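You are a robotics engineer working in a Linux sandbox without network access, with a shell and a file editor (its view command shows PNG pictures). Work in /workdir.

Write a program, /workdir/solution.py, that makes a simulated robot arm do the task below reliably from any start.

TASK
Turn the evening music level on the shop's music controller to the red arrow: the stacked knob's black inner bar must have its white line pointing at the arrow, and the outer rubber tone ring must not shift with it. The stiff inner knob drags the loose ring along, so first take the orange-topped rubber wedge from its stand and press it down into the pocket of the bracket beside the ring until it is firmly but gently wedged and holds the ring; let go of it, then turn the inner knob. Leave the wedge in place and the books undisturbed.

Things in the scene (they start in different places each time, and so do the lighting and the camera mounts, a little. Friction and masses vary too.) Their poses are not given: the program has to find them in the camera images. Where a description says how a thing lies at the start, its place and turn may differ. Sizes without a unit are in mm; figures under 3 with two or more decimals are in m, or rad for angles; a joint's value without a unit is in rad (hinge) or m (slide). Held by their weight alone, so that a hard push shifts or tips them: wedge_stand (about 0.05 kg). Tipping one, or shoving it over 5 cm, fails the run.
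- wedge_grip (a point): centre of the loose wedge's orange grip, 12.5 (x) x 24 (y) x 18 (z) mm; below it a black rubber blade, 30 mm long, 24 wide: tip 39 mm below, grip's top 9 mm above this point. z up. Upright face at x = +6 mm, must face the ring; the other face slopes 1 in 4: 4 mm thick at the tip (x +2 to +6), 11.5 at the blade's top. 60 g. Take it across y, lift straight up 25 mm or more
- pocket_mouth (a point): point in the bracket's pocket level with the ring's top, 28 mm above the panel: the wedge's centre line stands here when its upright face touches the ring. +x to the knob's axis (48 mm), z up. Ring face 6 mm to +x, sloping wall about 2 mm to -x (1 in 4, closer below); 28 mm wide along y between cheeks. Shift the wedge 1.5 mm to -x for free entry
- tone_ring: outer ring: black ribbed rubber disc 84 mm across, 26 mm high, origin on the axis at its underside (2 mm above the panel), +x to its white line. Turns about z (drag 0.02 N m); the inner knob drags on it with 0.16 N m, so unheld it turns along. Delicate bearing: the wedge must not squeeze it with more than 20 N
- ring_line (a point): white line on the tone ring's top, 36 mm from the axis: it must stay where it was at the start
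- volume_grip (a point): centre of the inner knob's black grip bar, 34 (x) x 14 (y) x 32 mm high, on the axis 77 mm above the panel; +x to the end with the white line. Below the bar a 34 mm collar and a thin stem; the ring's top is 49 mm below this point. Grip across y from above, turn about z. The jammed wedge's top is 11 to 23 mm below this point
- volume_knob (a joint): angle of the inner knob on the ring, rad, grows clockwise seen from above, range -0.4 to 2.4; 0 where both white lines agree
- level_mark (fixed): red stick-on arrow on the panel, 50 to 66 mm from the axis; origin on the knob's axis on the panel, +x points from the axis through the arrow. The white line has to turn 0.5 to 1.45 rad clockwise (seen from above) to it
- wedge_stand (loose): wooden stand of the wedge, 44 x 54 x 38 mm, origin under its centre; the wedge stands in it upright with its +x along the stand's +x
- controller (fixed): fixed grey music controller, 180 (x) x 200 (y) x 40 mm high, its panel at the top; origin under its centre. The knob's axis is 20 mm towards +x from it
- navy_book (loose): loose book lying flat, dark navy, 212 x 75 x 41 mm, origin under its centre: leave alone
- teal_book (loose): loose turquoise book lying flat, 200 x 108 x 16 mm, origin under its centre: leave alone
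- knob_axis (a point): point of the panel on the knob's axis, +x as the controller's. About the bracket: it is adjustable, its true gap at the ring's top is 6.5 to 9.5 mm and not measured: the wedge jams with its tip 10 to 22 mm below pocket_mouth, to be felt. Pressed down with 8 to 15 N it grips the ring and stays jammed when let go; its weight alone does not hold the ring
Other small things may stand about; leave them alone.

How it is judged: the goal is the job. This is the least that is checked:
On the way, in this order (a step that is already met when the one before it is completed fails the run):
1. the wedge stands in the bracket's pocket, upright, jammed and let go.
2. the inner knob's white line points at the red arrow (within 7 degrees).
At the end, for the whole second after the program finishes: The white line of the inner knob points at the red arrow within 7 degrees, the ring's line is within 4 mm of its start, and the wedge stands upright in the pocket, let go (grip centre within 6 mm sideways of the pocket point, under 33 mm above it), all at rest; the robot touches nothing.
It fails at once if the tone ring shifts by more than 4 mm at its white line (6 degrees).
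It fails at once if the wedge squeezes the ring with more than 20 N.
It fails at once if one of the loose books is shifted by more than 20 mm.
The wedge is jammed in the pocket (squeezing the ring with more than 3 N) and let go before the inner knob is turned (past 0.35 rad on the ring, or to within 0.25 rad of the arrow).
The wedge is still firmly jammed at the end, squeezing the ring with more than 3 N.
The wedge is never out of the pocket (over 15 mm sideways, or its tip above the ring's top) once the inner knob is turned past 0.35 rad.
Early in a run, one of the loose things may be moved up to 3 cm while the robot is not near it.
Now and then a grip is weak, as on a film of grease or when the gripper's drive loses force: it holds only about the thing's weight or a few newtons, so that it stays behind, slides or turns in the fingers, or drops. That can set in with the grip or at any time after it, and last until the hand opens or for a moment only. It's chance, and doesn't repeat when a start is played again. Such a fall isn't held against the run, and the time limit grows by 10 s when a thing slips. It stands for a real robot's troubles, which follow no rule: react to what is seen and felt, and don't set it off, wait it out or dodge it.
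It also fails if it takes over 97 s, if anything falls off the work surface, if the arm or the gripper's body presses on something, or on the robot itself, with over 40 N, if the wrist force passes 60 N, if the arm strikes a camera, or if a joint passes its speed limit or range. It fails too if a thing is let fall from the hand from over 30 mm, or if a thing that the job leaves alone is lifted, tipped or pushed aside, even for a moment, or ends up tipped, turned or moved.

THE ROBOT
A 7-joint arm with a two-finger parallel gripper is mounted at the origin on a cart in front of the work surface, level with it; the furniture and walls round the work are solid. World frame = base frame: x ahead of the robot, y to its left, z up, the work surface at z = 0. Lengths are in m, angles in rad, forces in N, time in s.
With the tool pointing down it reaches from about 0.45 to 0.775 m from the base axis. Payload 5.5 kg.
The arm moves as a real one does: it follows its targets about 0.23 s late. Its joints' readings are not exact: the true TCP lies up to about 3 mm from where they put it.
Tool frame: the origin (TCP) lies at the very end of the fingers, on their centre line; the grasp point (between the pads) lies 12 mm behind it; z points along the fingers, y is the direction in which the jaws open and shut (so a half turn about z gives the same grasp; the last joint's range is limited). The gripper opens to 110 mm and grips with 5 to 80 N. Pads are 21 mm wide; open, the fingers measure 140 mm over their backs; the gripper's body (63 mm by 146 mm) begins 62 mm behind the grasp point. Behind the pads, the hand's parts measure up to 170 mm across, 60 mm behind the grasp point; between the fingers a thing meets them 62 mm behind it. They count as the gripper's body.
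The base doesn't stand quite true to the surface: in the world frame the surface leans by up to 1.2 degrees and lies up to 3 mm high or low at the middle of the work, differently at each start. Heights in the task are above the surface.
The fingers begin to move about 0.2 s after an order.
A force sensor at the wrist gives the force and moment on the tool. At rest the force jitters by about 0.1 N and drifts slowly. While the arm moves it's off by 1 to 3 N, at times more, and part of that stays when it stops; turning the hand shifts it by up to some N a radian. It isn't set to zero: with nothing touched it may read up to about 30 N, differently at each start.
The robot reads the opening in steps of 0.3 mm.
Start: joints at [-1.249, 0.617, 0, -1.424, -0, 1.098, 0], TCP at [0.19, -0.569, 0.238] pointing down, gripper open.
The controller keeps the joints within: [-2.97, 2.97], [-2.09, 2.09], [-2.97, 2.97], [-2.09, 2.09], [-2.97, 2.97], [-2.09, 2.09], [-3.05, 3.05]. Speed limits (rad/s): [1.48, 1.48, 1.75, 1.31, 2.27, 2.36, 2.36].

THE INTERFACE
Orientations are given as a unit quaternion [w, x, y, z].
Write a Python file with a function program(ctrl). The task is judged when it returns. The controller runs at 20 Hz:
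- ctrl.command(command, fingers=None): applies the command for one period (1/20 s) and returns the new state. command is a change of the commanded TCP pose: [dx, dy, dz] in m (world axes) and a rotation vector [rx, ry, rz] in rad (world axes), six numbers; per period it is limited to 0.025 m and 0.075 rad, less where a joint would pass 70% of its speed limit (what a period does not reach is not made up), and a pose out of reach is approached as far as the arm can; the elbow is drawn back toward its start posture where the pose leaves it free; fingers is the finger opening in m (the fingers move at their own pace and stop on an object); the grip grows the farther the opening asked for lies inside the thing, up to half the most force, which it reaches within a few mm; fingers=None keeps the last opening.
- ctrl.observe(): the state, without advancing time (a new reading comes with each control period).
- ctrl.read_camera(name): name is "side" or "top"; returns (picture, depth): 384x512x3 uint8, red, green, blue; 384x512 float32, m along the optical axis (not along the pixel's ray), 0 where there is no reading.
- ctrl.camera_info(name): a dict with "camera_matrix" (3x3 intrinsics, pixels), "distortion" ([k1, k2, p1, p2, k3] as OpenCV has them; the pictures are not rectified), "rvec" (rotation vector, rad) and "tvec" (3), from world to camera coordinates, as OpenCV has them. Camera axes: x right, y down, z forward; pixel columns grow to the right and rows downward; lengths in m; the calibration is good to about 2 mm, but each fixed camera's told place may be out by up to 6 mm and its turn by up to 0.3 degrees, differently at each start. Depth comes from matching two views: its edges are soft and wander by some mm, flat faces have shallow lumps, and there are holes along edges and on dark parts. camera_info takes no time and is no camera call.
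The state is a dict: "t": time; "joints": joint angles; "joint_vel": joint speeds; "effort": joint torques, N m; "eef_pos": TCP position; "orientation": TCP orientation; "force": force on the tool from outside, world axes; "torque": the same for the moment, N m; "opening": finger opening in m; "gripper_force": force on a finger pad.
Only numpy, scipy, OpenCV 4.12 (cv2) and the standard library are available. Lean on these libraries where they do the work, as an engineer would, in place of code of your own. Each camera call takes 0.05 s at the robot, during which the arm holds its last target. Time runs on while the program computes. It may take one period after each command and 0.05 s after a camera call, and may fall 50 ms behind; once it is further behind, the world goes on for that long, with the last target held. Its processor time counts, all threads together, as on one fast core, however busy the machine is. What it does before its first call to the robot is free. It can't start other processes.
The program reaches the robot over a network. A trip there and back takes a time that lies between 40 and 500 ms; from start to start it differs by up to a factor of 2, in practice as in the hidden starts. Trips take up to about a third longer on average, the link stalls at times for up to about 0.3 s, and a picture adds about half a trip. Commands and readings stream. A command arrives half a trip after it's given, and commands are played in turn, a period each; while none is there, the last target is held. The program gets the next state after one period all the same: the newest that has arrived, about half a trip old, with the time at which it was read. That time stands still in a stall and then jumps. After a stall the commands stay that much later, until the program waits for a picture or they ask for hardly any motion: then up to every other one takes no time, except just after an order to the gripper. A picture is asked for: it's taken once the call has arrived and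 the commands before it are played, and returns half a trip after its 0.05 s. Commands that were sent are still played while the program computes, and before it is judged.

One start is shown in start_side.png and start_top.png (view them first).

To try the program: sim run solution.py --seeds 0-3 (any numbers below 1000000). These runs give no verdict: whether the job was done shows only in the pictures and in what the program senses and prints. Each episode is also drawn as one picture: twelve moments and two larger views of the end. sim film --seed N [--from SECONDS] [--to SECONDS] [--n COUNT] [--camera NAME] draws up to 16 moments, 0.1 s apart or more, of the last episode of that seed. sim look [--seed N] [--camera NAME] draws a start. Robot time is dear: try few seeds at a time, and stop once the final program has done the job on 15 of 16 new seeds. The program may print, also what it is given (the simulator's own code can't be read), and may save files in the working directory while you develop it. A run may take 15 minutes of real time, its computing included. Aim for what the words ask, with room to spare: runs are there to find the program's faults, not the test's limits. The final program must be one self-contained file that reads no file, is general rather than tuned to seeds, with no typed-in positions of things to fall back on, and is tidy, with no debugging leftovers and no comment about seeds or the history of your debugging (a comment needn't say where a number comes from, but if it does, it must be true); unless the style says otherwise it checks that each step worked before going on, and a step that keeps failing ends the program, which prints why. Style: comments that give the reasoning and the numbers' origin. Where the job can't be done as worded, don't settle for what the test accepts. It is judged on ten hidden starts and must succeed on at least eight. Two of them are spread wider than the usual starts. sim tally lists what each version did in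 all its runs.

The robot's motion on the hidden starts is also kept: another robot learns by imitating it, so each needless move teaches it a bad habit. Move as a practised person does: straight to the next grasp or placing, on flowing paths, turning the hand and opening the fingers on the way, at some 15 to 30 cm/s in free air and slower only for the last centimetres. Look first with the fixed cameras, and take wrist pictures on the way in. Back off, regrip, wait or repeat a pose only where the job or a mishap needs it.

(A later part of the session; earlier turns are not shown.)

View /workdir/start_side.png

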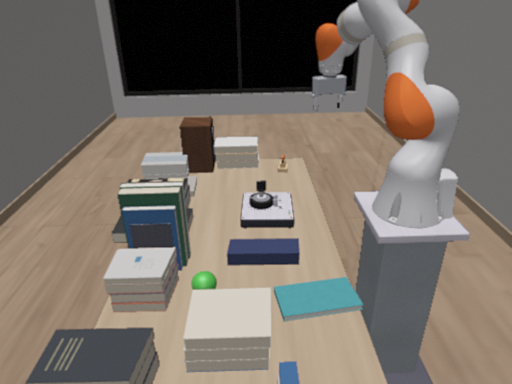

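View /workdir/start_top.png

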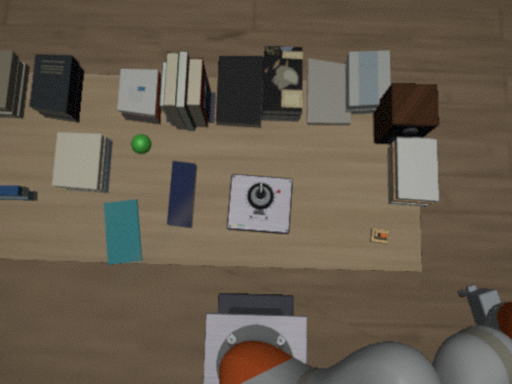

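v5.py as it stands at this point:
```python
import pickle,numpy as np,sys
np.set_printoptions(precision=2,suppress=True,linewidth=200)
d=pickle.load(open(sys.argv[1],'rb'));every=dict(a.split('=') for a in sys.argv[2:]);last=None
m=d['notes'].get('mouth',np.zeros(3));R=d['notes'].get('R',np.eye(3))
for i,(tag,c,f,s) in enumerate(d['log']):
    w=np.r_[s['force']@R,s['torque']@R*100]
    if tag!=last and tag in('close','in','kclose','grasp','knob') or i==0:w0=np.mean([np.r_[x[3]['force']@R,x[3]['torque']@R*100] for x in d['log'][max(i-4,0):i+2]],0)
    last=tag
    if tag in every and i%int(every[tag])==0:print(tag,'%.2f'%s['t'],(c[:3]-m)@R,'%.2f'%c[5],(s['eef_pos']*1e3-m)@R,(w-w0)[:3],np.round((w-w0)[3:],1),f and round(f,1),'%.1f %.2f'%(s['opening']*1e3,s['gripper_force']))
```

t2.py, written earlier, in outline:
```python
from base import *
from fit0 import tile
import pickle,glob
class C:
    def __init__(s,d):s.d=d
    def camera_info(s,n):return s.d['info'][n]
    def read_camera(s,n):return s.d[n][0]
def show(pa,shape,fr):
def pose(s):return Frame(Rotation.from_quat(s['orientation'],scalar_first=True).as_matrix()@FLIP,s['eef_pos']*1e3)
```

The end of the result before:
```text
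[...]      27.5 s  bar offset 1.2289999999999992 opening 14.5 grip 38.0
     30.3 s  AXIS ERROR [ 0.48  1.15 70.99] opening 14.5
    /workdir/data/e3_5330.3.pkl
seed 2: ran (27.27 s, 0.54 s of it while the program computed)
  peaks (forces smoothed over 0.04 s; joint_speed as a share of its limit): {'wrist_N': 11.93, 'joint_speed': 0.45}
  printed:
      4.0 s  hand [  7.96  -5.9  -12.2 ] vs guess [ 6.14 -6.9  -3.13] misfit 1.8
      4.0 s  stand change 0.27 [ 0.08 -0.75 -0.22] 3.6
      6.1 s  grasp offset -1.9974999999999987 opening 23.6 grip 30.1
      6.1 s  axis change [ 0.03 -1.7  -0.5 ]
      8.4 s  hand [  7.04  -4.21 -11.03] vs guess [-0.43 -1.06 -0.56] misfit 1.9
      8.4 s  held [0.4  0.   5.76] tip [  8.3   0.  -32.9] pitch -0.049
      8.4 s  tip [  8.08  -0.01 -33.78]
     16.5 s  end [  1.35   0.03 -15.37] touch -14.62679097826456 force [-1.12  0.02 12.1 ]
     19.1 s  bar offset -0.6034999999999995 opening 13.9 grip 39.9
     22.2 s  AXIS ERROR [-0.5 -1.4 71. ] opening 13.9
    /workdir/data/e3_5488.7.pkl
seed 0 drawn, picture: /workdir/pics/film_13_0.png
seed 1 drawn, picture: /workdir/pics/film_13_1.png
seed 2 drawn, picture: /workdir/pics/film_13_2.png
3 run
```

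```bash
cd /workdir; python3 v5.py data/e3_5488.7.pkl grasp=1 in=4 hold=3 relax=2 knob=2 turn=5;python3 v5.py data/e3_5330.3.pkl grasp=1 in=10 hold=3 relax=2 knob=3 turn=5; python3 v5.py data/e3_5653.5.pkl grasp=1 in=8
cat > chk.py <<'E'
from t2 import *
import sys
ims=[]
for f in sys.argv[1:]:
    d=pickle.load(open(f,'rb'));cam=Camera(C(d),'top');V=[View(cam,*r) for t,n,r,s,i in d['pics'] if n=='top']
    if len(V)<2:continue
    ax,line=find_controller(V[0],V[0].table());ar=find_arrow(V[0],ax);end=find_line(V[-1],ax)
    print(f,'line start %.1f end %.1f arrow %.1f'%tuple(np.degrees([line,end,ar])))
    g=np.mgrid[75:-75:-.4,75:-75:-.4];P=np.dstack([g[0],g[1],g[0]*0+28]);uv=cam.project(ax.world(P)).reshape(*P.shape[:2],2).astype(np.float32)
    ims.append(np.vstack([cv2.remap(v.picture,uv[...,0],uv[...,1],cv2.INTER_CUBIC) for v in(V[0],V[-1])]))
cv2.imwrite('pics/a.png',tile(ims,5))
E
python3 chk.py data/e3*
```

View /workdir/pics/a.png

```text
grasp 5.11 [ -50.12 -194.29  -47.14] 1.61 [ -49.84 -194.37  -33.8 ] [ 0.67 -0.44 -0.64] [-0.2  0.3  0.6] 35.0 38.1 0.00
grasp 5.16 [ -50.12 -194.29  -47.14] 1.61 [ -49.93 -194.33  -37.16] [-0.16  0.03  0.32] [ 0.4 -0.4 -0.1] 34.1 38.1 0.00
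grasp 5.21 [ -50.12 -194.29  -47.14] 1.61 [ -50.02 -194.29  -39.95] [ 0.17  0.04 -0.53] [0.3 0.2 0.9] 33.2 38.1 0.00
grasp 5.26 [ -50.12 -194.29  -47.14] 1.61 [ -50.06 -194.28  -42.09] [0.51 0.81 0.67] [-0.5 -0.2  0.4] 32.3 38.1 0.00
grasp 5.31 [ -50.12 -194.29  -47.14] 1.61 [ -50.1  -194.27  -43.67] [-0.11  1.02 -0.48] [ 0.2 -0.1 -0.1] 31.4 38.1 0.00
grasp 5.35 [ -50.12 -194.29  -47.14] 1.61 [ -50.12 -194.27  -44.62] [0.   0.73 0.37] [-0.4 -0.4  0.5] 30.5 38.1 0.00
grasp 5.41 [ -50.12 -194.29  -47.14] 1.61 [ -50.13 -194.27  -45.55] [-0.42  1.09  0.67] [ 0.1 -0.4  0.7] 29.6 37.5 0.00
grasp 5.46 [ -50.12 -194.29  -47.14] 1.61 [ -50.13 -194.28  -46.08] [-0.01  0.6   0.62] [-0.3 -1.1  0.7] 28.7 35.9 0.00
grasp 5.51 [ -50.12 -194.29  -47.14] 1.61 [ -50.14 -194.28  -46.43] [-0.46  0.46  0.94] [-0.1 -0.6  0.9] 27.8 34.5 0.00
grasp 5.56 [ -50.12 -194.29  -47.14] 1.61 [ -50.14 -194.28  -46.67] [-0.32  0.78  1.03] [-0.5 -0.   0.4] 26.9 33.6 0.00
grasp 5.61 [ -50.12 -194.29  -47.14] 1.61 [ -50.13 -194.28  -46.83] [0.01 0.64 0.9 ] [-0.4 -0.6  0.4] 26.0 32.5 0.00
grasp 5.65 [ -50.12 -194.29  -47.14] 1.61 [ -50.13 -194.28  -46.92] [0.   0.75 0.66] [-0.5 -1.   1.1] 25.1 32.0 0.00
grasp 5.71 [ -50.12 -194.29  -47.14] 1.61 [ -50.13 -194.28  -47.  ] [0.29 0.57 1.1 ] [ 0.3 -0.7  0.8] 24.2 30.9 0.00
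grasp 5.76 [ -50.12 -194.29  -47.14] 1.61 [ -50.13 -194.28  -47.05] [0.15 0.65 1.07] [-0.2 -0.3  0.4] 23.3 29.7 0.00
grasp 5.81 [ -50.12 -194.29  -47.14] 1.61 [ -50.13 -194.28  -47.08] [0.06 0.61 0.99] [-0.5  0.3  0.3] 22.4 28.9 0.00
grasp 5.86 [ -50.12 -194.29  -47.14] 1.61 [ -50.13 -194.28  -47.1 ] [0.11 0.02 1.37] [-5.2 -1.8  0.4] 22.0 28.1 0.13
grasp 5.91 [ -50.12 -194.29  -47.14] 1.61 [ -50.11 -194.3   -47.11] [0.35 0.22 1.5 ] [-8.2 -3.6  0.6] 22.0 27.2 0.21
grasp 5.96 [ -50.12 -194.29  -47.14] 1.61 [ -50.11 -194.3   -47.11] [0.17 0.22 1.43] [-8.2 -4.6  0.3] 22.0 26.1 0.21
grasp 6.01 [ -50.12 -194.29  -47.14] 1.61 [ -50.1  -194.3   -47.12] [0.19 0.14 1.45] [-7.9 -4.1  0.5] 22.0 25.3 0.20
grasp 6.06 [ -50.12 -194.29  -47.14] 1.61 [ -50.11 -194.31  -47.12] [ 0.28 -0.02  1.45] [-7.7 -4.4  0.1] 22.0 24.5 0.18
grasp 6.11 [ -50.12 -194.29  -47.14] 1.61 [ -50.11 -194.31  -47.12] [0.19 0.56 1.22] [-1.  -3.   0.1] 22.0 23.6 30.14
in 9.99 [0. 0. 2.] 1.05 [-0.02 -0.01  2.99] [-0.15  0.12 -0.02] [0.1 0.2 0.2] 23.8 23.9 7.19
in 10.19 [-0.   -0.    1.28] 1.05 [-0.02 -0.    2.61] [-0.16 -0.18 -0.2 ] [-0.6  0.1  0.4] 23.8 23.9 7.19
in 10.39 [0.   0.   0.58] 1.05 [-0.02 -0.    1.83] [-0.11  0.16 -0.23] [-0.6  0.1 -0.1] 23.8 23.9 7.19
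in 10.59 [-0.   -0.   -0.16] 1.05 [-0.02 -0.01  1.16] [-0.03 -0.08 -0.19] [-0.6 -0.2 -0.4] 23.8 23.9 7.19
in 10.79 [-0.   -0.   -0.87] 1.05 [-0.03 -0.    0.42] [ 0.04 -0.03 -0.16] [-0.5  0.2 -0.3] 23.8 23.9 7.19
in 10.99 [-0.   -0.   -1.56] 1.05 [-0.02 -0.   -0.29] [ 0.45 -0.1  -0.28] [-0.8 -0.  -0.1] 23.8 23.9 7.19
in 11.19 [-0.   -0.   -2.32] 1.05 [-0.02 -0.01 -1.01] [ 0.13 -0.06 -0.03] [-0.7 -0.1 -0.5] 23.8 23.9 7.19
in 11.39 [-0.   -0.   -3.02] 1.05 [-0.02 -0.01 -1.73] [-0.14 -0.28 -0.14] [-0.1  0.1  0.4] 23.8 23.9 7.19
in 11.59 [-0.  -0.  -3.7] 1.05 [-0.02 -0.01 -2.43] [ 0.1   0.12 -0.32] [-0.5 -0.1 -0.2] 23.8 23.9 7.19
in 11.79 [-0.   -0.   -4.42] 1.05 [-0.02 -0.01 -3.15] [0.17 0.12 0.07] [-0.2  0.3 -1. ] 23.8 23.9 7.19
in 11.99 [-0.   -0.   -5.12] 1.05 [-0.02 -0.01 -3.88] [0.05 0.   0.15] [ 0.4 -0.3 -0.4] 23.8 23.9 7.19
in 12.19 [-0.  -0.  -5.9] 1.05 [-0.02 -0.01 -4.58] [ 0.19  0.15 -0.11] [-0.3 -0.4 -0.2] 23.8 23.9 7.19
in 12.39 [-0.   -0.   -6.55] 1.05 [-0.02 -0.01 -5.29] [ 0.17  0.08 -0.07] [ 0.5 -0.4 -0.3] 23.8 23.9 7.19
in 12.59 [-0.  -0.  -7.3] 1.05 [-0.03 -0.   -6.01] [ 0.1  -0.22 -0.46] [-1.4 -0.8 -0.3] 23.8 23.9 7.19
in 12.79 [-0.   -0.   -7.99] 1.05 [-0.02 -0.01 -6.73] [ 0.03  0.11 -0.11] [-1.2 -0.3  0.1] 23.8 23.9 7.19
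in 12.98 [-0.  -0.  -8.7] 1.05 [-0.02 -0.01 -7.41] [ 0.09 -0.26 -0.35] [ 0.3 -0.8 -0.7] 23.8 23.9 7.19
in 13.19 [-0.   -0.   -9.41] 1.05 [-0.01 -0.01 -8.14] [ 0.23 -0.27 -0.22] [-0.6 -3.5  0. ] 23.8 23.9 7.20
in 13.38 [  0.     0.   -10.09] 1.05 [ 0.03 -0.   -8.8 ] [ 0.51 -0.17  0.15] [ -0.5 -11.7  -0.2] 23.8 23.9 7.20
in 13.59 [ -0.    -0.   -10.71] 1.05 [ 0.09  0.   -9.51] [ 0.53 -0.38  0.36] [ -0.6 -21.7   0.6] 23.8 23.9 7.20
in 13.79 [  0.11  -0.   -11.36] 1.05 [  0.14   0.01 -10.13] [ 1.55 -0.19  0.73] [ -0.1 -31.3   0.8] 23.8 23.9 7.20
in 13.99 [  0.21  -0.   -11.93] 1.05 [  0.22   0.02 -10.76] [1.8  0.22 1.06] [ -0.5 -38.2   0.9] 23.8 23.9 7.19
in 14.19 [  0.31   0.   -12.5 ] 1.05 [  0.33   0.01 -11.37] [1.88 0.25 1.44] [ -0.4 -39.2   1.3] 23.8 23.9 7.17
in 14.39 [  0.42  -0.   -13.14] 1.05 [  0.44   0.02 -11.96] [2.07 0.05 1.32] [ -0.7 -40.7   1.8] 23.8 23.9 7.14
in 14.59 [  0.53  -0.   -13.68] 1.05 [  0.56   0.02 -12.55] [1.8  0.45 1.49] [ -1.  -41.    0.9] 23.8 23.9 7.10
in 14.78 [  0.65  -0.   -14.21] 1.05 [  0.67   0.01 -13.08] [1.98 0.31 1.43] [ -0.3 -44.4   1. ] 23.8 23.9 7.12
in 14.99 [  0.77  -0.   -14.8 ] 1.05 [  0.79   0.01 -13.68] [1.9  0.11 1.56] [ -0.9 -44.7   0.9] 23.8 23.9 7.10
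in 15.19 [  0.89   0.   -15.3 ] 1.05 [  0.93   0.02 -14.23] [1.9  0.39 1.56] [ -0.5 -48.4   2.5] 23.8 23.9 7.10
in 15.39 [  1.03  -0.   -15.66] 1.05 [  1.07   0.03 -14.74] [1.8  0.23 4.43] [ -1.1 -39.    2.1] 23.8 23.9 7.12
in 15.58 [  1.13   0.   -15.66] 1.05 [  1.22   0.04 -15.13] [0.77 0.27 9.17] [ -3.6 -13.    2.3] 23.8 23.9 7.14
hold 15.84 [  1.13   0.   -15.66] 1.05 [  1.33   0.04 -15.31] [-0.69  0.06 12.32] [-5.9 18.9  2.3] 23.8 23.9 7.15
hold 15.99 [  1.13   0.   -15.66] 1.05 [  1.35   0.03 -15.36] [-0.88 -0.03 11.89] [-8.3 20.8  2.9] 23.8 23.9 7.10
hold 16.14 [  1.13   0.   -15.66] 1.05 [  1.34   0.03 -15.36] [-0.98  0.04 12.41] [-10.1  26.6   1.4] 23.8 23.9 7.10
hold 16.29 [  1.13   0.   -15.66] 1.05 [  1.35   0.03 -15.36] [-1.11 -0.   12.34] [-9.8 26.7  1.3] 23.8 23.9 7.10
hold 16.44 [  1.13   0.   -15.66] 1.05 [  1.35   0.03 -15.36] [-1.05 -0.02 12.08] [-9.6 26.3  2.4] 23.8 23.9 7.10
relax 16.59 [  1.13   0.   -15.66] 1.05 [  1.35   0.03 -15.36] [-0.91 -0.01 12.27] [-8.6 26.   0.9] 42.0 23.9 7.10
relax 16.69 [  1.13   0.   -15.66] 1.05 [  1.35   0.03 -15.37] [-0.93 -0.2  12.27] [-9.8 25.6  1.9] 42.0 23.9 7.10
relax 16.78 [  1.13   0.   -15.66] 1.05 [  1.35   0.04 -15.36] [-1.02 -0.16 12.19] [-10.   26.3   1.6] 42.0 23.9 7.10
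knob 18.16 [50.12 -0.01  8.87] 0.92 [49.09 -0.02  8.71] [0.29 0.28 0.07] [-0.4  2.   0.3] 24.0 42.0 0.00
knob 18.25 [50.12 -0.01  8.87] 0.92 [49.63 -0.02  8.79] [-0.06  0.62  0.36] [-0.   2.3 -0.8] 22.2 42.0 0.00
knob 18.36 [50.12 -0.01  8.87] 0.92 [49.9   0.02  8.83] [-0.27  0.42  0.34] [-0.   2.3  0.1] 20.4 42.0 0.00
knob 18.46 [50.12 -0.01  8.87] 0.92 [50.03 -0.01  8.86] [-0.19  0.49  0.16] [0.  1.5 0.5] 18.6 41.4 0.00
knob 18.56 [50.12 -0.01  8.87] 0.92 [50.07 -0.01  8.86] [-0.39  0.48  0.01] [-0.2  2.4  0.1] 16.8 25.9 0.00
knob 18.66 [50.12 -0.01  8.87] 0.92 [50.09 -0.02  8.87] [-0.39  0.61  0.06] [-0.6  2.8 -0.3] 15.0 22.0 0.00
knob 18.76 [50.12 -0.01  8.87] 0.92 [50.1  -0.02  8.86] [-0.63  0.51  0.15] [-0.1  1.8 -0.1] 13.2 19.7 0.00
knob 18.85 [50.12 -0.01  8.87] 0.92 [50.11 -0.02  8.87] [-0.31  0.44  0.03] [-0.8  2.  -0.1] 12.0 18.1 0.00
knob 18.96 [50.12 -0.01  8.87] 0.92 [50.11 -0.02  8.87] [-0.35  0.63  0.19] [ 0.2  1.8 -0. ] 12.0 16.1 0.00
knob 19.06 [50.12 -0.01  8.87] 0.92 [50.09 -0.28  8.86] [-1.27 -5.33  1.43] [-115.7   14.3   -5.5] 12.0 14.5 2.96
turn 19.36 [50.07 -0.54  8.87] 0.80 [50.11 -0.45  8.88] [-0.9  -4.45  1.25] [-114.7   10.   -11.9] 12.0 13.9 39.80
turn 19.61 [50.08 -0.69  8.87] 0.60 [50.06 -0.65  8.87] [-0.45 -3.52  1.26] [-72.5  10.4  17.2] 12.0 13.9 39.80
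turn 19.86 [50.03 -0.82  8.87] 0.40 [50.04 -0.8   8.85] [-1.29 -2.55  1.5 ] [-59.9  14.3  15.9] 12.0 13.9 39.80
turn 20.10 [49.98 -0.95  8.87] 0.21 [49.99 -0.93  8.85] [-0.98 -1.74  1.76] [-59.1  21.2  15.4] 12.0 13.9 39.80
turn 20.35 [49.94 -1.06  8.87] 0.01 [49.92 -1.05  8.84] [-0.51 -2.53  1.7 ] [-57.8  30.   13. ] 12.0 13.9 39.80
turn 20.61 [49.84 -1.17  8.87] -0.17 [49.84 -1.16  8.83] [-1.48 -0.46  1.97] [-56.4  46.   13.1] 12.0 13.9 39.80
turn 20.85 [49.74 -1.24  8.87] -0.19 [49.74 -1.24  8.83] [-1.84 -1.81  1.69] [-50.9  57.7  12.4] 12.0 13.9 39.80
turn 21.11 [49.67 -1.34  8.87] -0.19 [49.69 -1.3   8.84] [-1.15 -0.87  0.85] [-43.9  44.7  11.9] 12.0 13.9 39.79
turn 21.36 [49.63 -1.37  8.87] -0.19 [49.64 -1.36  8.85] [-0.61 -0.47  0.44] [-27.6  30.6  12.5] 12.0 13.9 39.79
turn 21.61 [49.62 -1.4   8.87] -0.19 [49.62 -1.38  8.85] [ 0.   -0.08 -0.19] [-20.5  23.3  11.5] 12.0 13.9 39.79
turn 21.86 [49.62 -1.41  8.87] -0.19 [49.62 -1.4   8.86] [0.2  0.09 0.12] [-16.3  19.9  12.6] 12.0 13.9 39.79
turn 22.11 [49.62 -1.42  8.87] -0.19 [49.61 -1.41  8.86] [ 0.1   0.07 -0.1 ] [-15.5  20.2  11.3] 12.0 13.9 39.79
grasp 6.62 [-16.71 195.3  -47.43] 1.14 [-16.59 195.41 -27.04] [ 0.07  0.48 -0.8 ] [0.3 0.4 0.4] 35.0 38.1 0.00
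grasp 6.67 [-16.71 195.3  -47.43] 1.14 [-16.62 195.39 -31.94] [-0.59 -0.57 -0.36] [ 0.3  0.4 -0.5] 34.1 38.1 0.00
grasp 6.72 [-16.71 195.3  -47.43] 1.14 [-16.65 195.37 -35.71] [-0.39 -0.96  0.05] [ 0.4 -0.2  0.8] 33.2 38.1 0.00
grasp 6.78 [-16.71 195.3  -47.43] 1.14 [-16.69 195.36 -38.88] [-0.27  0.37 -1.07] [ 0.8 -0.4  0.6] 32.3 38.1 0.00
grasp 6.82 [-16.71 195.3  -47.43] 1.14 [-16.71 195.35 -41.01] [ 0.29  0.27 -1.8 ] [ 0.5  0.  -0.2] 31.4 38.1 0.00
grasp 6.88 [-16.71 195.3  -47.43] 1.14 [-16.73 195.34 -43.25] [ 0.66 -0.04 -0.47] [ 1.   0.8 -0. ] 30.5 38.1 0.00
grasp 6.92 [-16.71 195.3  -47.43] 1.14 [-16.74 195.33 -44.58] [-0.22  0.39 -0.53] [-0.1 -0.2  0.3] 29.6 38.1 0.00
grasp 6.97 [-16.71 195.3  -47.43] 1.14 [-16.74 195.32 -45.51] [-0.03  0.29 -0.05] [0.4 0.4 0.5] 28.7 38.1 0.00
grasp 7.02 [-16.71 195.3  -47.43] 1.14 [-16.73 195.32 -46.05] [ 0.38 -0.18 -0.05] [ 0.3  0.1 -0. ] 27.8 36.4 0.00
grasp 7.08 [-16.71 195.3  -47.43] 1.14 [-16.73 195.31 -46.57] [ 0.27 -0.11  0.32] [ 0.3 -0.3 -0.1] 26.9 35.0 0.00
grasp 7.12 [-16.71 195.3  -47.43] 1.14 [-16.72 195.3  -46.86] [0.14 0.13 0.25] [ 0.4 -0.2  0.6] 26.0 33.9 0.00
grasp 7.17 [-16.71 195.3  -47.43] 1.14 [-16.72 195.31 -47.06] [ 0.08  0.03 -0.13] [ 0.1 -0.1  0.1] 25.1 32.8 0.00
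grasp 7.22 [-16.71 195.3  -47.43] 1.14 [-16.72 195.3  -47.18] [ 0.1  -0.33 -0.17] [-0.5  0.2  1. ] 24.2 32.0 0.00
grasp 7.28 [-16.71 195.3  -47.43] 1.14 [-16.72 195.3  -47.27] [ 0.14 -0.39 -0.22] [ 0.7 -0.1  0.3] 23.3 31.1 0.00
grasp 7.32 [-16.71 195.3  -47.43] 1.14 [-16.71 195.3  -47.32] [ 0.01 -0.29  0.22] [0.3 0.8 0.4] 22.4 30.3 0.00
grasp 7.38 [-16.71 195.3  -47.43] 1.14 [-16.71 195.3  -47.36] [-0.   -0.05 -0.02] [0.4 0.3 0.2] 22.0 29.2 0.00
grasp 7.42 [-16.71 195.3  -47.43] 1.14 [-16.71 195.3  -47.38] [-0.12 -0.21 -0.03] [0.2 0.3 1.1] 22.0 28.4 0.00
grasp 7.47 [-16.71 195.3  -47.43] 1.14 [-16.71 195.3  -47.4 ] [ 0.06 -0.1   0.14] [ 0.4 -0.7 -0.3] 22.0 27.5 0.00
grasp 7.53 [-16.71 195.3  -47.43] 1.14 [-16.71 195.3  -47.41] [-0.04 -0.05 -0.09] [0.8 0.3 0.6] 22.0 26.7 0.00
grasp 7.58 [-16.71 195.3  -47.43] 1.14 [-16.71 195.3  -47.42] [0.05 0.06 0.23] [5.8 0.3 0.6] 22.0 25.6 0.13
grasp 7.62 [-16.71 195.3  -47.43] 1.14 [-16.7  195.31 -47.42] [0.23 0.27 0.1 ] [ 5.  -0.1  0.7] 22.0 24.7 0.12
grasp 7.67 [-16.71 195.3  -47.43] 1.14 [-16.7  195.32 -47.42] [ 0.09 -0.07  0.16] [ 3.4 -1.1  0.2] 22.0 23.9 4.09
grasp 7.72 [-16.71 195.3  -47.43] 1.14 [-16.69 195.32 -47.42] [0.23 0.02 0.21] [ 4.6 -2.3  0.4] 22.0 23.6 39.99
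in 11.91 [ 0.   -0.    1.51] 1.47 [-0.01  0.01  2.83] [-0.02  0.07  0.2 ] [ 0.6 -0.1  0.1] 23.8 23.9 7.65
in 12.42 [ 0.   -0.   -0.03] 1.47 [-0.02  0.01  1.25] [-0.22 -0.23  0.41] [0.2 0.5 0.3] 23.8 23.9 7.65
in 12.91 [ 0.   -0.   -1.48] 1.47 [-0.02 -0.   -0.21] [0.06 0.24 0.12] [0.5 0.5 0.1] 23.8 23.9 7.65
in 13.42 [-0.    0.   -2.96] 1.47 [-0.02  0.   -1.71] [-0.15  0.09  0.19] [0.9 0.1 0.7] 23.8 23.9 7.65
in 13.91 [-0.   0.  -4.5] 1.47 [-0.02  0.01 -3.16] [ 0.11  0.15 -0.07] [-0.2  0.1  0. ] 23.8 23.9 7.65
in 14.42 [-0.    0.   -5.97] 1.47 [-0.02  0.   -4.72] [-0.33  0.29 -0.23] [ 0.3 -0.1 -0.2] 23.8 23.9 7.65
in 14.92 [-0.    0.   -7.52] 1.47 [-0.02  0.   -6.23] [-0.08  0.51 -0.03] [ 0.1  0.  -0.6] 23.8 23.9 7.65
in 15.42 [ 0.   -0.   -9.01] 1.47 [-0.02  0.   -7.73] [ 0.08 -0.06  0.13] [ 1.1 -0.2 -0.2] 23.8 23.9 7.65
in 15.92 [ -0.     0.   -10.52] 1.47 [ 0.01 -0.   -9.22] [0.14 0.32 0.09] [ 0.4 -5.2 -0.5] 23.8 23.9 7.64
in 16.41 [  0.    -0.   -11.81] 1.47 [  0.12  -0.   -10.63] [0.86 0.14 1.21] [  1.  -26.6   2.1] 23.8 23.9 7.59
in 16.91 [  0.24   0.   -13.05] 1.47 [  0.23  -0.01 -11.9 ] [1.53 0.16 1.49] [  1.  -38.3   2. ] 23.8 23.9 7.38
in 17.42 [  0.47  -0.   -14.23] 1.47 [  0.48  -0.01 -13.08] [1.55 0.43 1.45] [  1.9 -37.2   1.4] 23.8 23.9 7.24
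in 17.92 [  0.71  -0.   -15.37] 1.47 [  0.72  -0.01 -14.28] [2.2  0.51 1.79] [  1.  -41.7   1.4] 23.8 23.9 7.19
in 18.41 [  0.97   0.   -16.5 ] 1.47 [  0.99  -0.01 -15.42] [ 2.06 -0.06  2.07] [  1.2 -44.3   1.9] 23.8 23.9 7.14
in 18.92 [  1.25   0.   -17.47] 1.47 [  1.27  -0.02 -16.52] [ 1.82 -0.02  3.41] [  1.6 -40.3   2.7] 23.8 23.9 7.09
in 19.42 [  1.51  -0.   -17.75] 1.47 [  1.58  -0.02 -17.29] [0.94 0.21 7.55] [  5.2 -10.2   5.3] 23.8 23.9 7.02
in 19.92 [  1.51  -0.   -17.99] 1.47 [  1.68   0.01 -17.55] [-0.46  0.69  8.71] [16.1 15.2  5. ] 23.8 23.9 6.89
in 20.42 [  1.51  -0.   -18.01] 1.47 [  1.73   0.01 -17.7 ] [-0.34  0.89  9.76] [18.8 16.8  5.6] 23.8 23.9 6.88
in 20.91 [  1.51  -0.   -18.01] 1.47 [  1.72   0.02 -17.72] [-0.83  0.81 10.16] [21.1 22.2  5.8] 23.8 23.9 6.88
in 21.42 [  1.56  -0.   -18.01] 1.47 [  1.72   0.02 -17.72] [-0.68  0.92 10.38] [22.5 23.3  5.6] 23.8 23.9 6.88
in 21.92 [  1.6    0.   -18.01] 1.47 [  1.74   0.02 -17.74] [-0.74  0.87  9.68] [19.7 23.5  6. ] 23.8 23.9 6.88
in 22.42 [  1.6    0.   -18.01] 1.47 [  1.77   0.02 -17.74] [-1.04  0.91  9.77] [20.1 27.1  5.9] 23.8 23.9 6.88
in 22.92 [  1.72   0.   -18.01] 1.47 [  1.79   0.02 -17.75] [-1.2   0.79  9.76] [19.6 33.8  4.6] 23.8 23.9 6.88
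in 23.42 [  1.76   0.   -18.12] 1.47 [  1.83   0.02 -17.77] [-1.39  0.79  9.41] [18.5 37.3  5.6] 23.8 23.9 6.88
in 23.92 [  1.79  -0.   -18.12] 1.47 [  1.87   0.02 -17.84] [-1.74  0.82 10.32] [20.5 43.   5.9] 23.8 23.9 6.88
hold 24.12 [  1.79  -0.   -18.12] 1.47 [  1.88   0.02 -17.85] [-1.7   0.85 10.48] [21.7 46.5  5.6] 23.8 23.9 6.88
hold 24.26 [  1.79  -0.   -18.12] 1.47 [  1.89   0.01 -17.85] [-1.78  0.92 10.55] [19.4 47.   5.3] 23.8 23.9 6.88
hold 24.42 [  1.79  -0.   -18.12] 1.47 [  1.89   0.01 -17.85] [-1.83  0.98 10.67] [20.6 47.4  5.2] 23.8 23.9 6.88
hold 24.57 [  1.79  -0.   -18.12] 1.47 [  1.89   0.02 -17.85] [-1.96  0.88 10.71] [19.9 48.   5.1] 23.8 23.9 6.88
hold 24.71 [  1.79  -0.   -18.12] 1.47 [  1.89   0.01 -17.85] [-1.94  0.85 10.48] [19.9 47.8  5.3] 23.8 23.9 6.88
relax 24.82 [  1.79  -0.   -18.12] 1.47 [  1.89   0.01 -17.85] [-1.91  0.94 10.76] [20.2 47.5  5.7] 42.0 23.9 6.88
relax 24.92 [  1.79  -0.   -18.12] 1.47 [  1.89   0.02 -17.86] [-1.91  0.99 10.76] [19.7 48.3  4.4] 42.0 23.9 6.88
relax 25.02 [  1.79  -0.   -18.12] 1.47 [  1.89   0.01 -17.85] [-1.86  0.79 10.68] [19.7 46.8  5.2] 42.0 23.9 6.88
relax 25.11 [  1.79  -0.   -18.12] 1.47 [  1.89   0.01 -17.85] [-1.82  0.87 10.71] [19.9 46.7  5. ] 42.0 23.9 6.88
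knob 26.58 [50.1  -0.03  9.69] 1.24 [49.55 -0.04  9.57] [ 0.25  0.02 -0.29] [-0. -0.  0.] 23.1 42.0 0.00
knob 26.73 [50.1  -0.03  9.69] 1.24 [49.93 -0.07  9.66] [-0.09 -0.16  0.13] [-0.8  2.  -0.4] 20.4 42.0 0.00
knob 26.89 [50.1  -0.03  9.69] 1.24 [50.05 -0.03  9.68] [-0.07 -0.11  0.07] [-0.7  1.7  0.3] 17.7 42.0 0.00
knob 27.03 [50.1  -0.03  9.69] 1.24 [50.09 -0.03  9.69] [ 0.08 -0.    0.03] [-0.5  1.5 -0.3] 15.0 24.5 0.00
knob 27.18 [50.1  -0.03  9.69] 1.24 [50.09 -0.02  9.69] [-0.   -0.16 -0.02] [0.1 1.9 0.9] 12.3 20.3 0.00
knob 27.33 [50.1  -0.03  9.69] 1.24 [50.1  -0.03  9.69] [ 0.04 -0.22  0.05] [-0.6  1.8 -0.2] 12.0 17.5 0.00
knob 27.48 [50.1  -0.03  9.69] 1.24 [50.22  0.36  9.71] [1.51 4.68 0.13] [ 94.  -27.6  16.7] 12.0 15.0 17.38
turn 27.79 [50.25  0.49  9.69] 1.13 [50.23  0.39  9.71] [1.62 4.68 0.12] [ 96.5 -29.4  16.2] 12.0 14.5 37.98
turn 28.04 [50.28  0.61  9.69] 0.93 [50.26  0.54  9.7 ] [1.37 3.33 0.55] [ 65.3 -14.8  17.1] 12.0 14.5 37.99
turn 28.29 [50.3   0.72  9.69] 0.74 [50.29  0.7   9.69] [0.94 1.43 1.11] [44.4 -7.2 14.3] 12.0 14.5 37.97
turn 28.53 [50.34  0.82  9.69] 0.55 [50.33  0.82  9.68] [1.55 1.36 2.09] [ 39.5 -10.8  13.6] 12.0 14.5 37.98
turn 28.79 [50.37  0.92  9.69] 0.40 [50.38  0.94  9.67] [1.87 1.76 1.11] [ 39.2 -17.3  11.4] 12.0 14.5 37.98
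turn 29.04 [50.45  1.02  9.69] 0.39 [50.44  1.03  9.68] [ 2.26  1.   -0.67] [ 34.3 -23.7   8.5] 12.0 14.5 37.99
turn 29.28 [50.5   1.07  9.69] 0.39 [50.5   1.08  9.68] [ 1.16  0.05 -1.04] [ 16.9 -19.6   8.7] 12.0 14.5 37.98
turn 29.54 [50.55  1.09  9.69] 0.39 [50.54  1.11  9.68] [ 1.14 -0.47 -0.65] [  8.1 -13.8   7.4] 12.0 14.5 37.98
turn 29.78 [50.58  1.1   9.69] 0.39 [50.56  1.12  9.68] [ 0.71 -0.65 -0.33] [ 3.6 -6.   7.9] 12.0 14.5 37.98
turn 30.03 [50.58  1.1   9.69] 0.39 [50.57  1.12  9.68] [ 0.29 -0.63 -0.22] [1.6 2.  7.2] 12.0 14.5 37.96
turn 30.29 [50.58  1.1   9.69] 0.39 [50.58  1.12  9.69] [ 0.12 -1.05  0.11] [1.  5.  7.7] 12.0 14.5 37.96
grasp 6.88 [-110.85  232.79  -48.23] 0.91 [-110.66  232.88  -30.7 ] [0.33 0.38 0.54] [ 0.8 -0.8 -0.1] 35.0 38.1 0.00
grasp 6.93 [-110.85  232.79  -48.23] 0.91 [-110.73  232.86  -34.61] [-0.4   0.34 -0.17] [ 0.8 -0.2 -0. ] 34.1 38.1 0.00
grasp 6.98 [-110.85  232.79  -48.23] 0.91 [-110.79  232.84  -38.05] [-0.23  0.31 -0.68] [-0.1  0.7 -0.5] 33.2 38.1 0.00
grasp 7.03 [-110.85  232.79  -48.23] 0.91 [-110.83  232.81  -40.89] [ 0.42 -0.52 -0.98] [-0.6 -1.  -0.1] 32.3 38.1 0.00
grasp 7.08 [-110.85  232.79  -48.23] 0.91 [-110.86  232.8   -43.08] [-0.17  0.31 -0.77] [-0.6  0.5  0.1] 31.4 38.1 0.00
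grasp 7.13 [-110.85  232.79  -48.23] 0.91 [-110.88  232.79  -44.7 ] [-0.79  0.4  -0.38] [-0.1 -0.7 -0.2] 30.5 38.1 0.00
grasp 7.18 [-110.85  232.79  -48.23] 0.91 [-110.89  232.79  -45.83] [-0.63  0.52 -0.45] [ 0.5 -1.  -0.3] 29.6 38.1 0.00
grasp 7.23 [-110.85  232.79  -48.23] 0.91 [-110.88  232.78  -46.62] [-0.31  0.8  -0.9 ] [ 1.6 -0.9  0.3] 28.7 37.5 0.00
grasp 7.28 [-110.85  232.79  -48.23] 0.91 [-110.88  232.79  -47.15] [-0.02  0.35 -0.77] [-0.3 -1.3 -0.8] 27.8 35.9 0.00
grasp 7.33 [-110.85  232.79  -48.23] 0.91 [-110.87  232.79  -47.51] [-0.11  0.07 -0.83] [-0.8 -1.1  0.3] 26.9 34.5 0.00
grasp 7.38 [-110.85  232.79  -48.23] 0.91 [-110.87  232.79  -47.76] [-0.09  0.03 -0.56] [-1.4 -0.1  0.5] 26.0 33.6 0.00
grasp 7.43 [-110.85  232.79  -48.23] 0.91 [-110.87  232.79  -47.92] [-0.19  0.19 -0.65] [ 0.  -0.9  0.1] 25.1 32.5 0.00
grasp 7.48 [-110.85  232.79  -48.23] 0.91 [-110.86  232.79  -48.02] [-0.03  0.23 -0.73] [-0.4 -1.1  0.3] 24.2 31.7 0.00
grasp 7.53 [-110.85  232.79  -48.23] 0.91 [-110.87  232.79  -48.09] [-0.06  0.22 -0.69] [-0.3 -1.9  0.6] 23.3 30.9 0.00
grasp 7.58 [-110.85  232.79  -48.23] 0.91 [-110.86  232.79  -48.14] [ 0.11  0.22 -0.62] [ 0.6 -1.5 -0.3] 22.4 29.7 0.00
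grasp 7.63 [-110.85  232.79  -48.23] 0.91 [-110.86  232.79  -48.17] [-0.03  0.15 -0.53] [ 0.4 -1.4 -0.1] 22.0 28.9 0.00
grasp 7.68 [-110.85  232.79  -48.23] 0.91 [-110.86  232.79  -48.19] [-0.13  0.14 -0.56] [ 0.3 -1.4  0.4] 22.0 28.1 0.00
grasp 7.73 [-110.85  232.79  -48.23] 0.91 [-110.86  232.78  -48.2 ] [-0.24 -0.13 -0.2 ] [-7.2  0.7 -0. ] 22.0 27.2 0.14
grasp 7.78 [-110.85  232.79  -48.23] 0.91 [-110.87  232.76  -48.21] [-0.15 -0.3  -0.33] [-12.    1.1   0.1] 22.0 26.1 0.25
grasp 7.83 [-110.85  232.79  -48.23] 0.91 [-110.86  232.76  -48.21] [-0.28 -0.44  0.17] [-12.4   0.9   0.2] 22.0 25.3 0.29
grasp 7.88 [-110.85  232.79  -48.23] 0.91 [-110.86  232.76  -48.22] [-0.17 -0.65  0.21] [-13.7   0.8  -0.4] 22.0 24.5 0.29
grasp 7.93 [-110.85  232.79  -48.23] 0.91 [-110.85  232.76  -48.22] [ 0.06  0.06 -0.34] [-5.9 -0.9 -0.7] 22.0 23.6 28.02
in 12.18 [-0.   -0.    1.49] 1.01 [-0.01 -0.    2.87] [-0.01  0.15 -0.  ] [-0.  -0.5 -0.9] 23.8 23.9 7.16
in 12.58 [0.   0.   0.28] 1.01 [-0.03 -0.    1.56] [-0.08  0.29 -0.01] [-0.2  0.6 -0.1] 23.8 23.9 7.16
in 12.98 [ 0.    0.   -0.98] 1.01 [-0.03 -0.    0.3 ] [-0.05 -0.07  0.24] [-0.9 -0.   0.3] 23.8 23.9 7.16
in 13.38 [ 0.    0.   -2.24] 1.01 [-0.02  0.   -0.95] [-0.15 -0.05 -0.16] [-0.2  0.6  0.6] 23.8 23.9 7.16
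in 13.78 [ 0.   0.  -3.5] 1.01 [-0.03 -0.01 -2.22] [-0.21  0.04  0.1 ] [-0.8  0.4 -0.3] 23.8 23.9 7.16
in 14.18 [ 0.    0.   -4.77] 1.01 [-0.03 -0.   -3.49] [-0.36  0.15  0.19] [ 0.3  0.6 -0.2] 23.8 23.9 7.16
in 14.58 [-0.   -0.   -5.97] 1.01 [-0.02 -0.   -4.74] [-0.02  0.09 -0.09] [-0.6 -2.7  0.6] 23.8 23.9 7.17
in 14.98 [ 0.    0.   -7.18] 1.01 [ 0.05  0.   -5.96] [0.3  0.01 0.51] [ -0.5 -14.7   1. ] 23.8 23.9 7.17
in 15.38 [ 0.    0.   -8.27] 1.01 [ 0.12  0.01 -7.09] [ 0.94 -0.31  1.16] [ -1.2 -26.3   0.2] 23.8 23.9 7.18
in 15.78 [ 0.19  0.   -9.26] 1.01 [ 0.18  0.01 -8.14] [1.62 0.23 1.35] [ -0.9 -33.4   1.5] 23.8 23.9 7.12
in 16.18 [  0.33   0.   -10.32] 1.01 [ 0.34  0.02 -9.18] [1.19 0.04 1.53] [  0.3 -32.8   1.8] 23.8 23.9 7.09
in 16.58 [  0.46  -0.   -11.29] 1.01 [  0.49   0.01 -10.2 ] [1.18 0.16 1.39] [  0.5 -31.6   1.9] 23.8 23.9 7.03
in 16.98 [  0.62  -0.   -12.33] 1.01 [  0.63   0.01 -11.21] [1.49 0.11 1.63] [ -0.2 -31.9   1.3] 23.8 23.9 6.98
in 17.38 [  0.75   0.   -13.11] 1.01 [  0.79   0.03 -12.16] [ 0.99 -0.1   4.04] [ -0.7 -19.3   3.1] 23.8 23.9 6.99
in 17.78 [  0.75   0.   -13.11] 1.01 [  0.97   0.06 -12.69] [-0.87 -0.38 10.9 ] [-5.2 21.4  4.6] 23.8 23.9 7.03
data/e3_5330.3.pkl line start -13.2 end -54.8 arrow -61.9
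data/e3_5488.7.pkl line start -7.3 end -70.5 arrow -70.6
data/e3_5653.5.pkl line start -7.4 end -68.3 arrow -74.0
```

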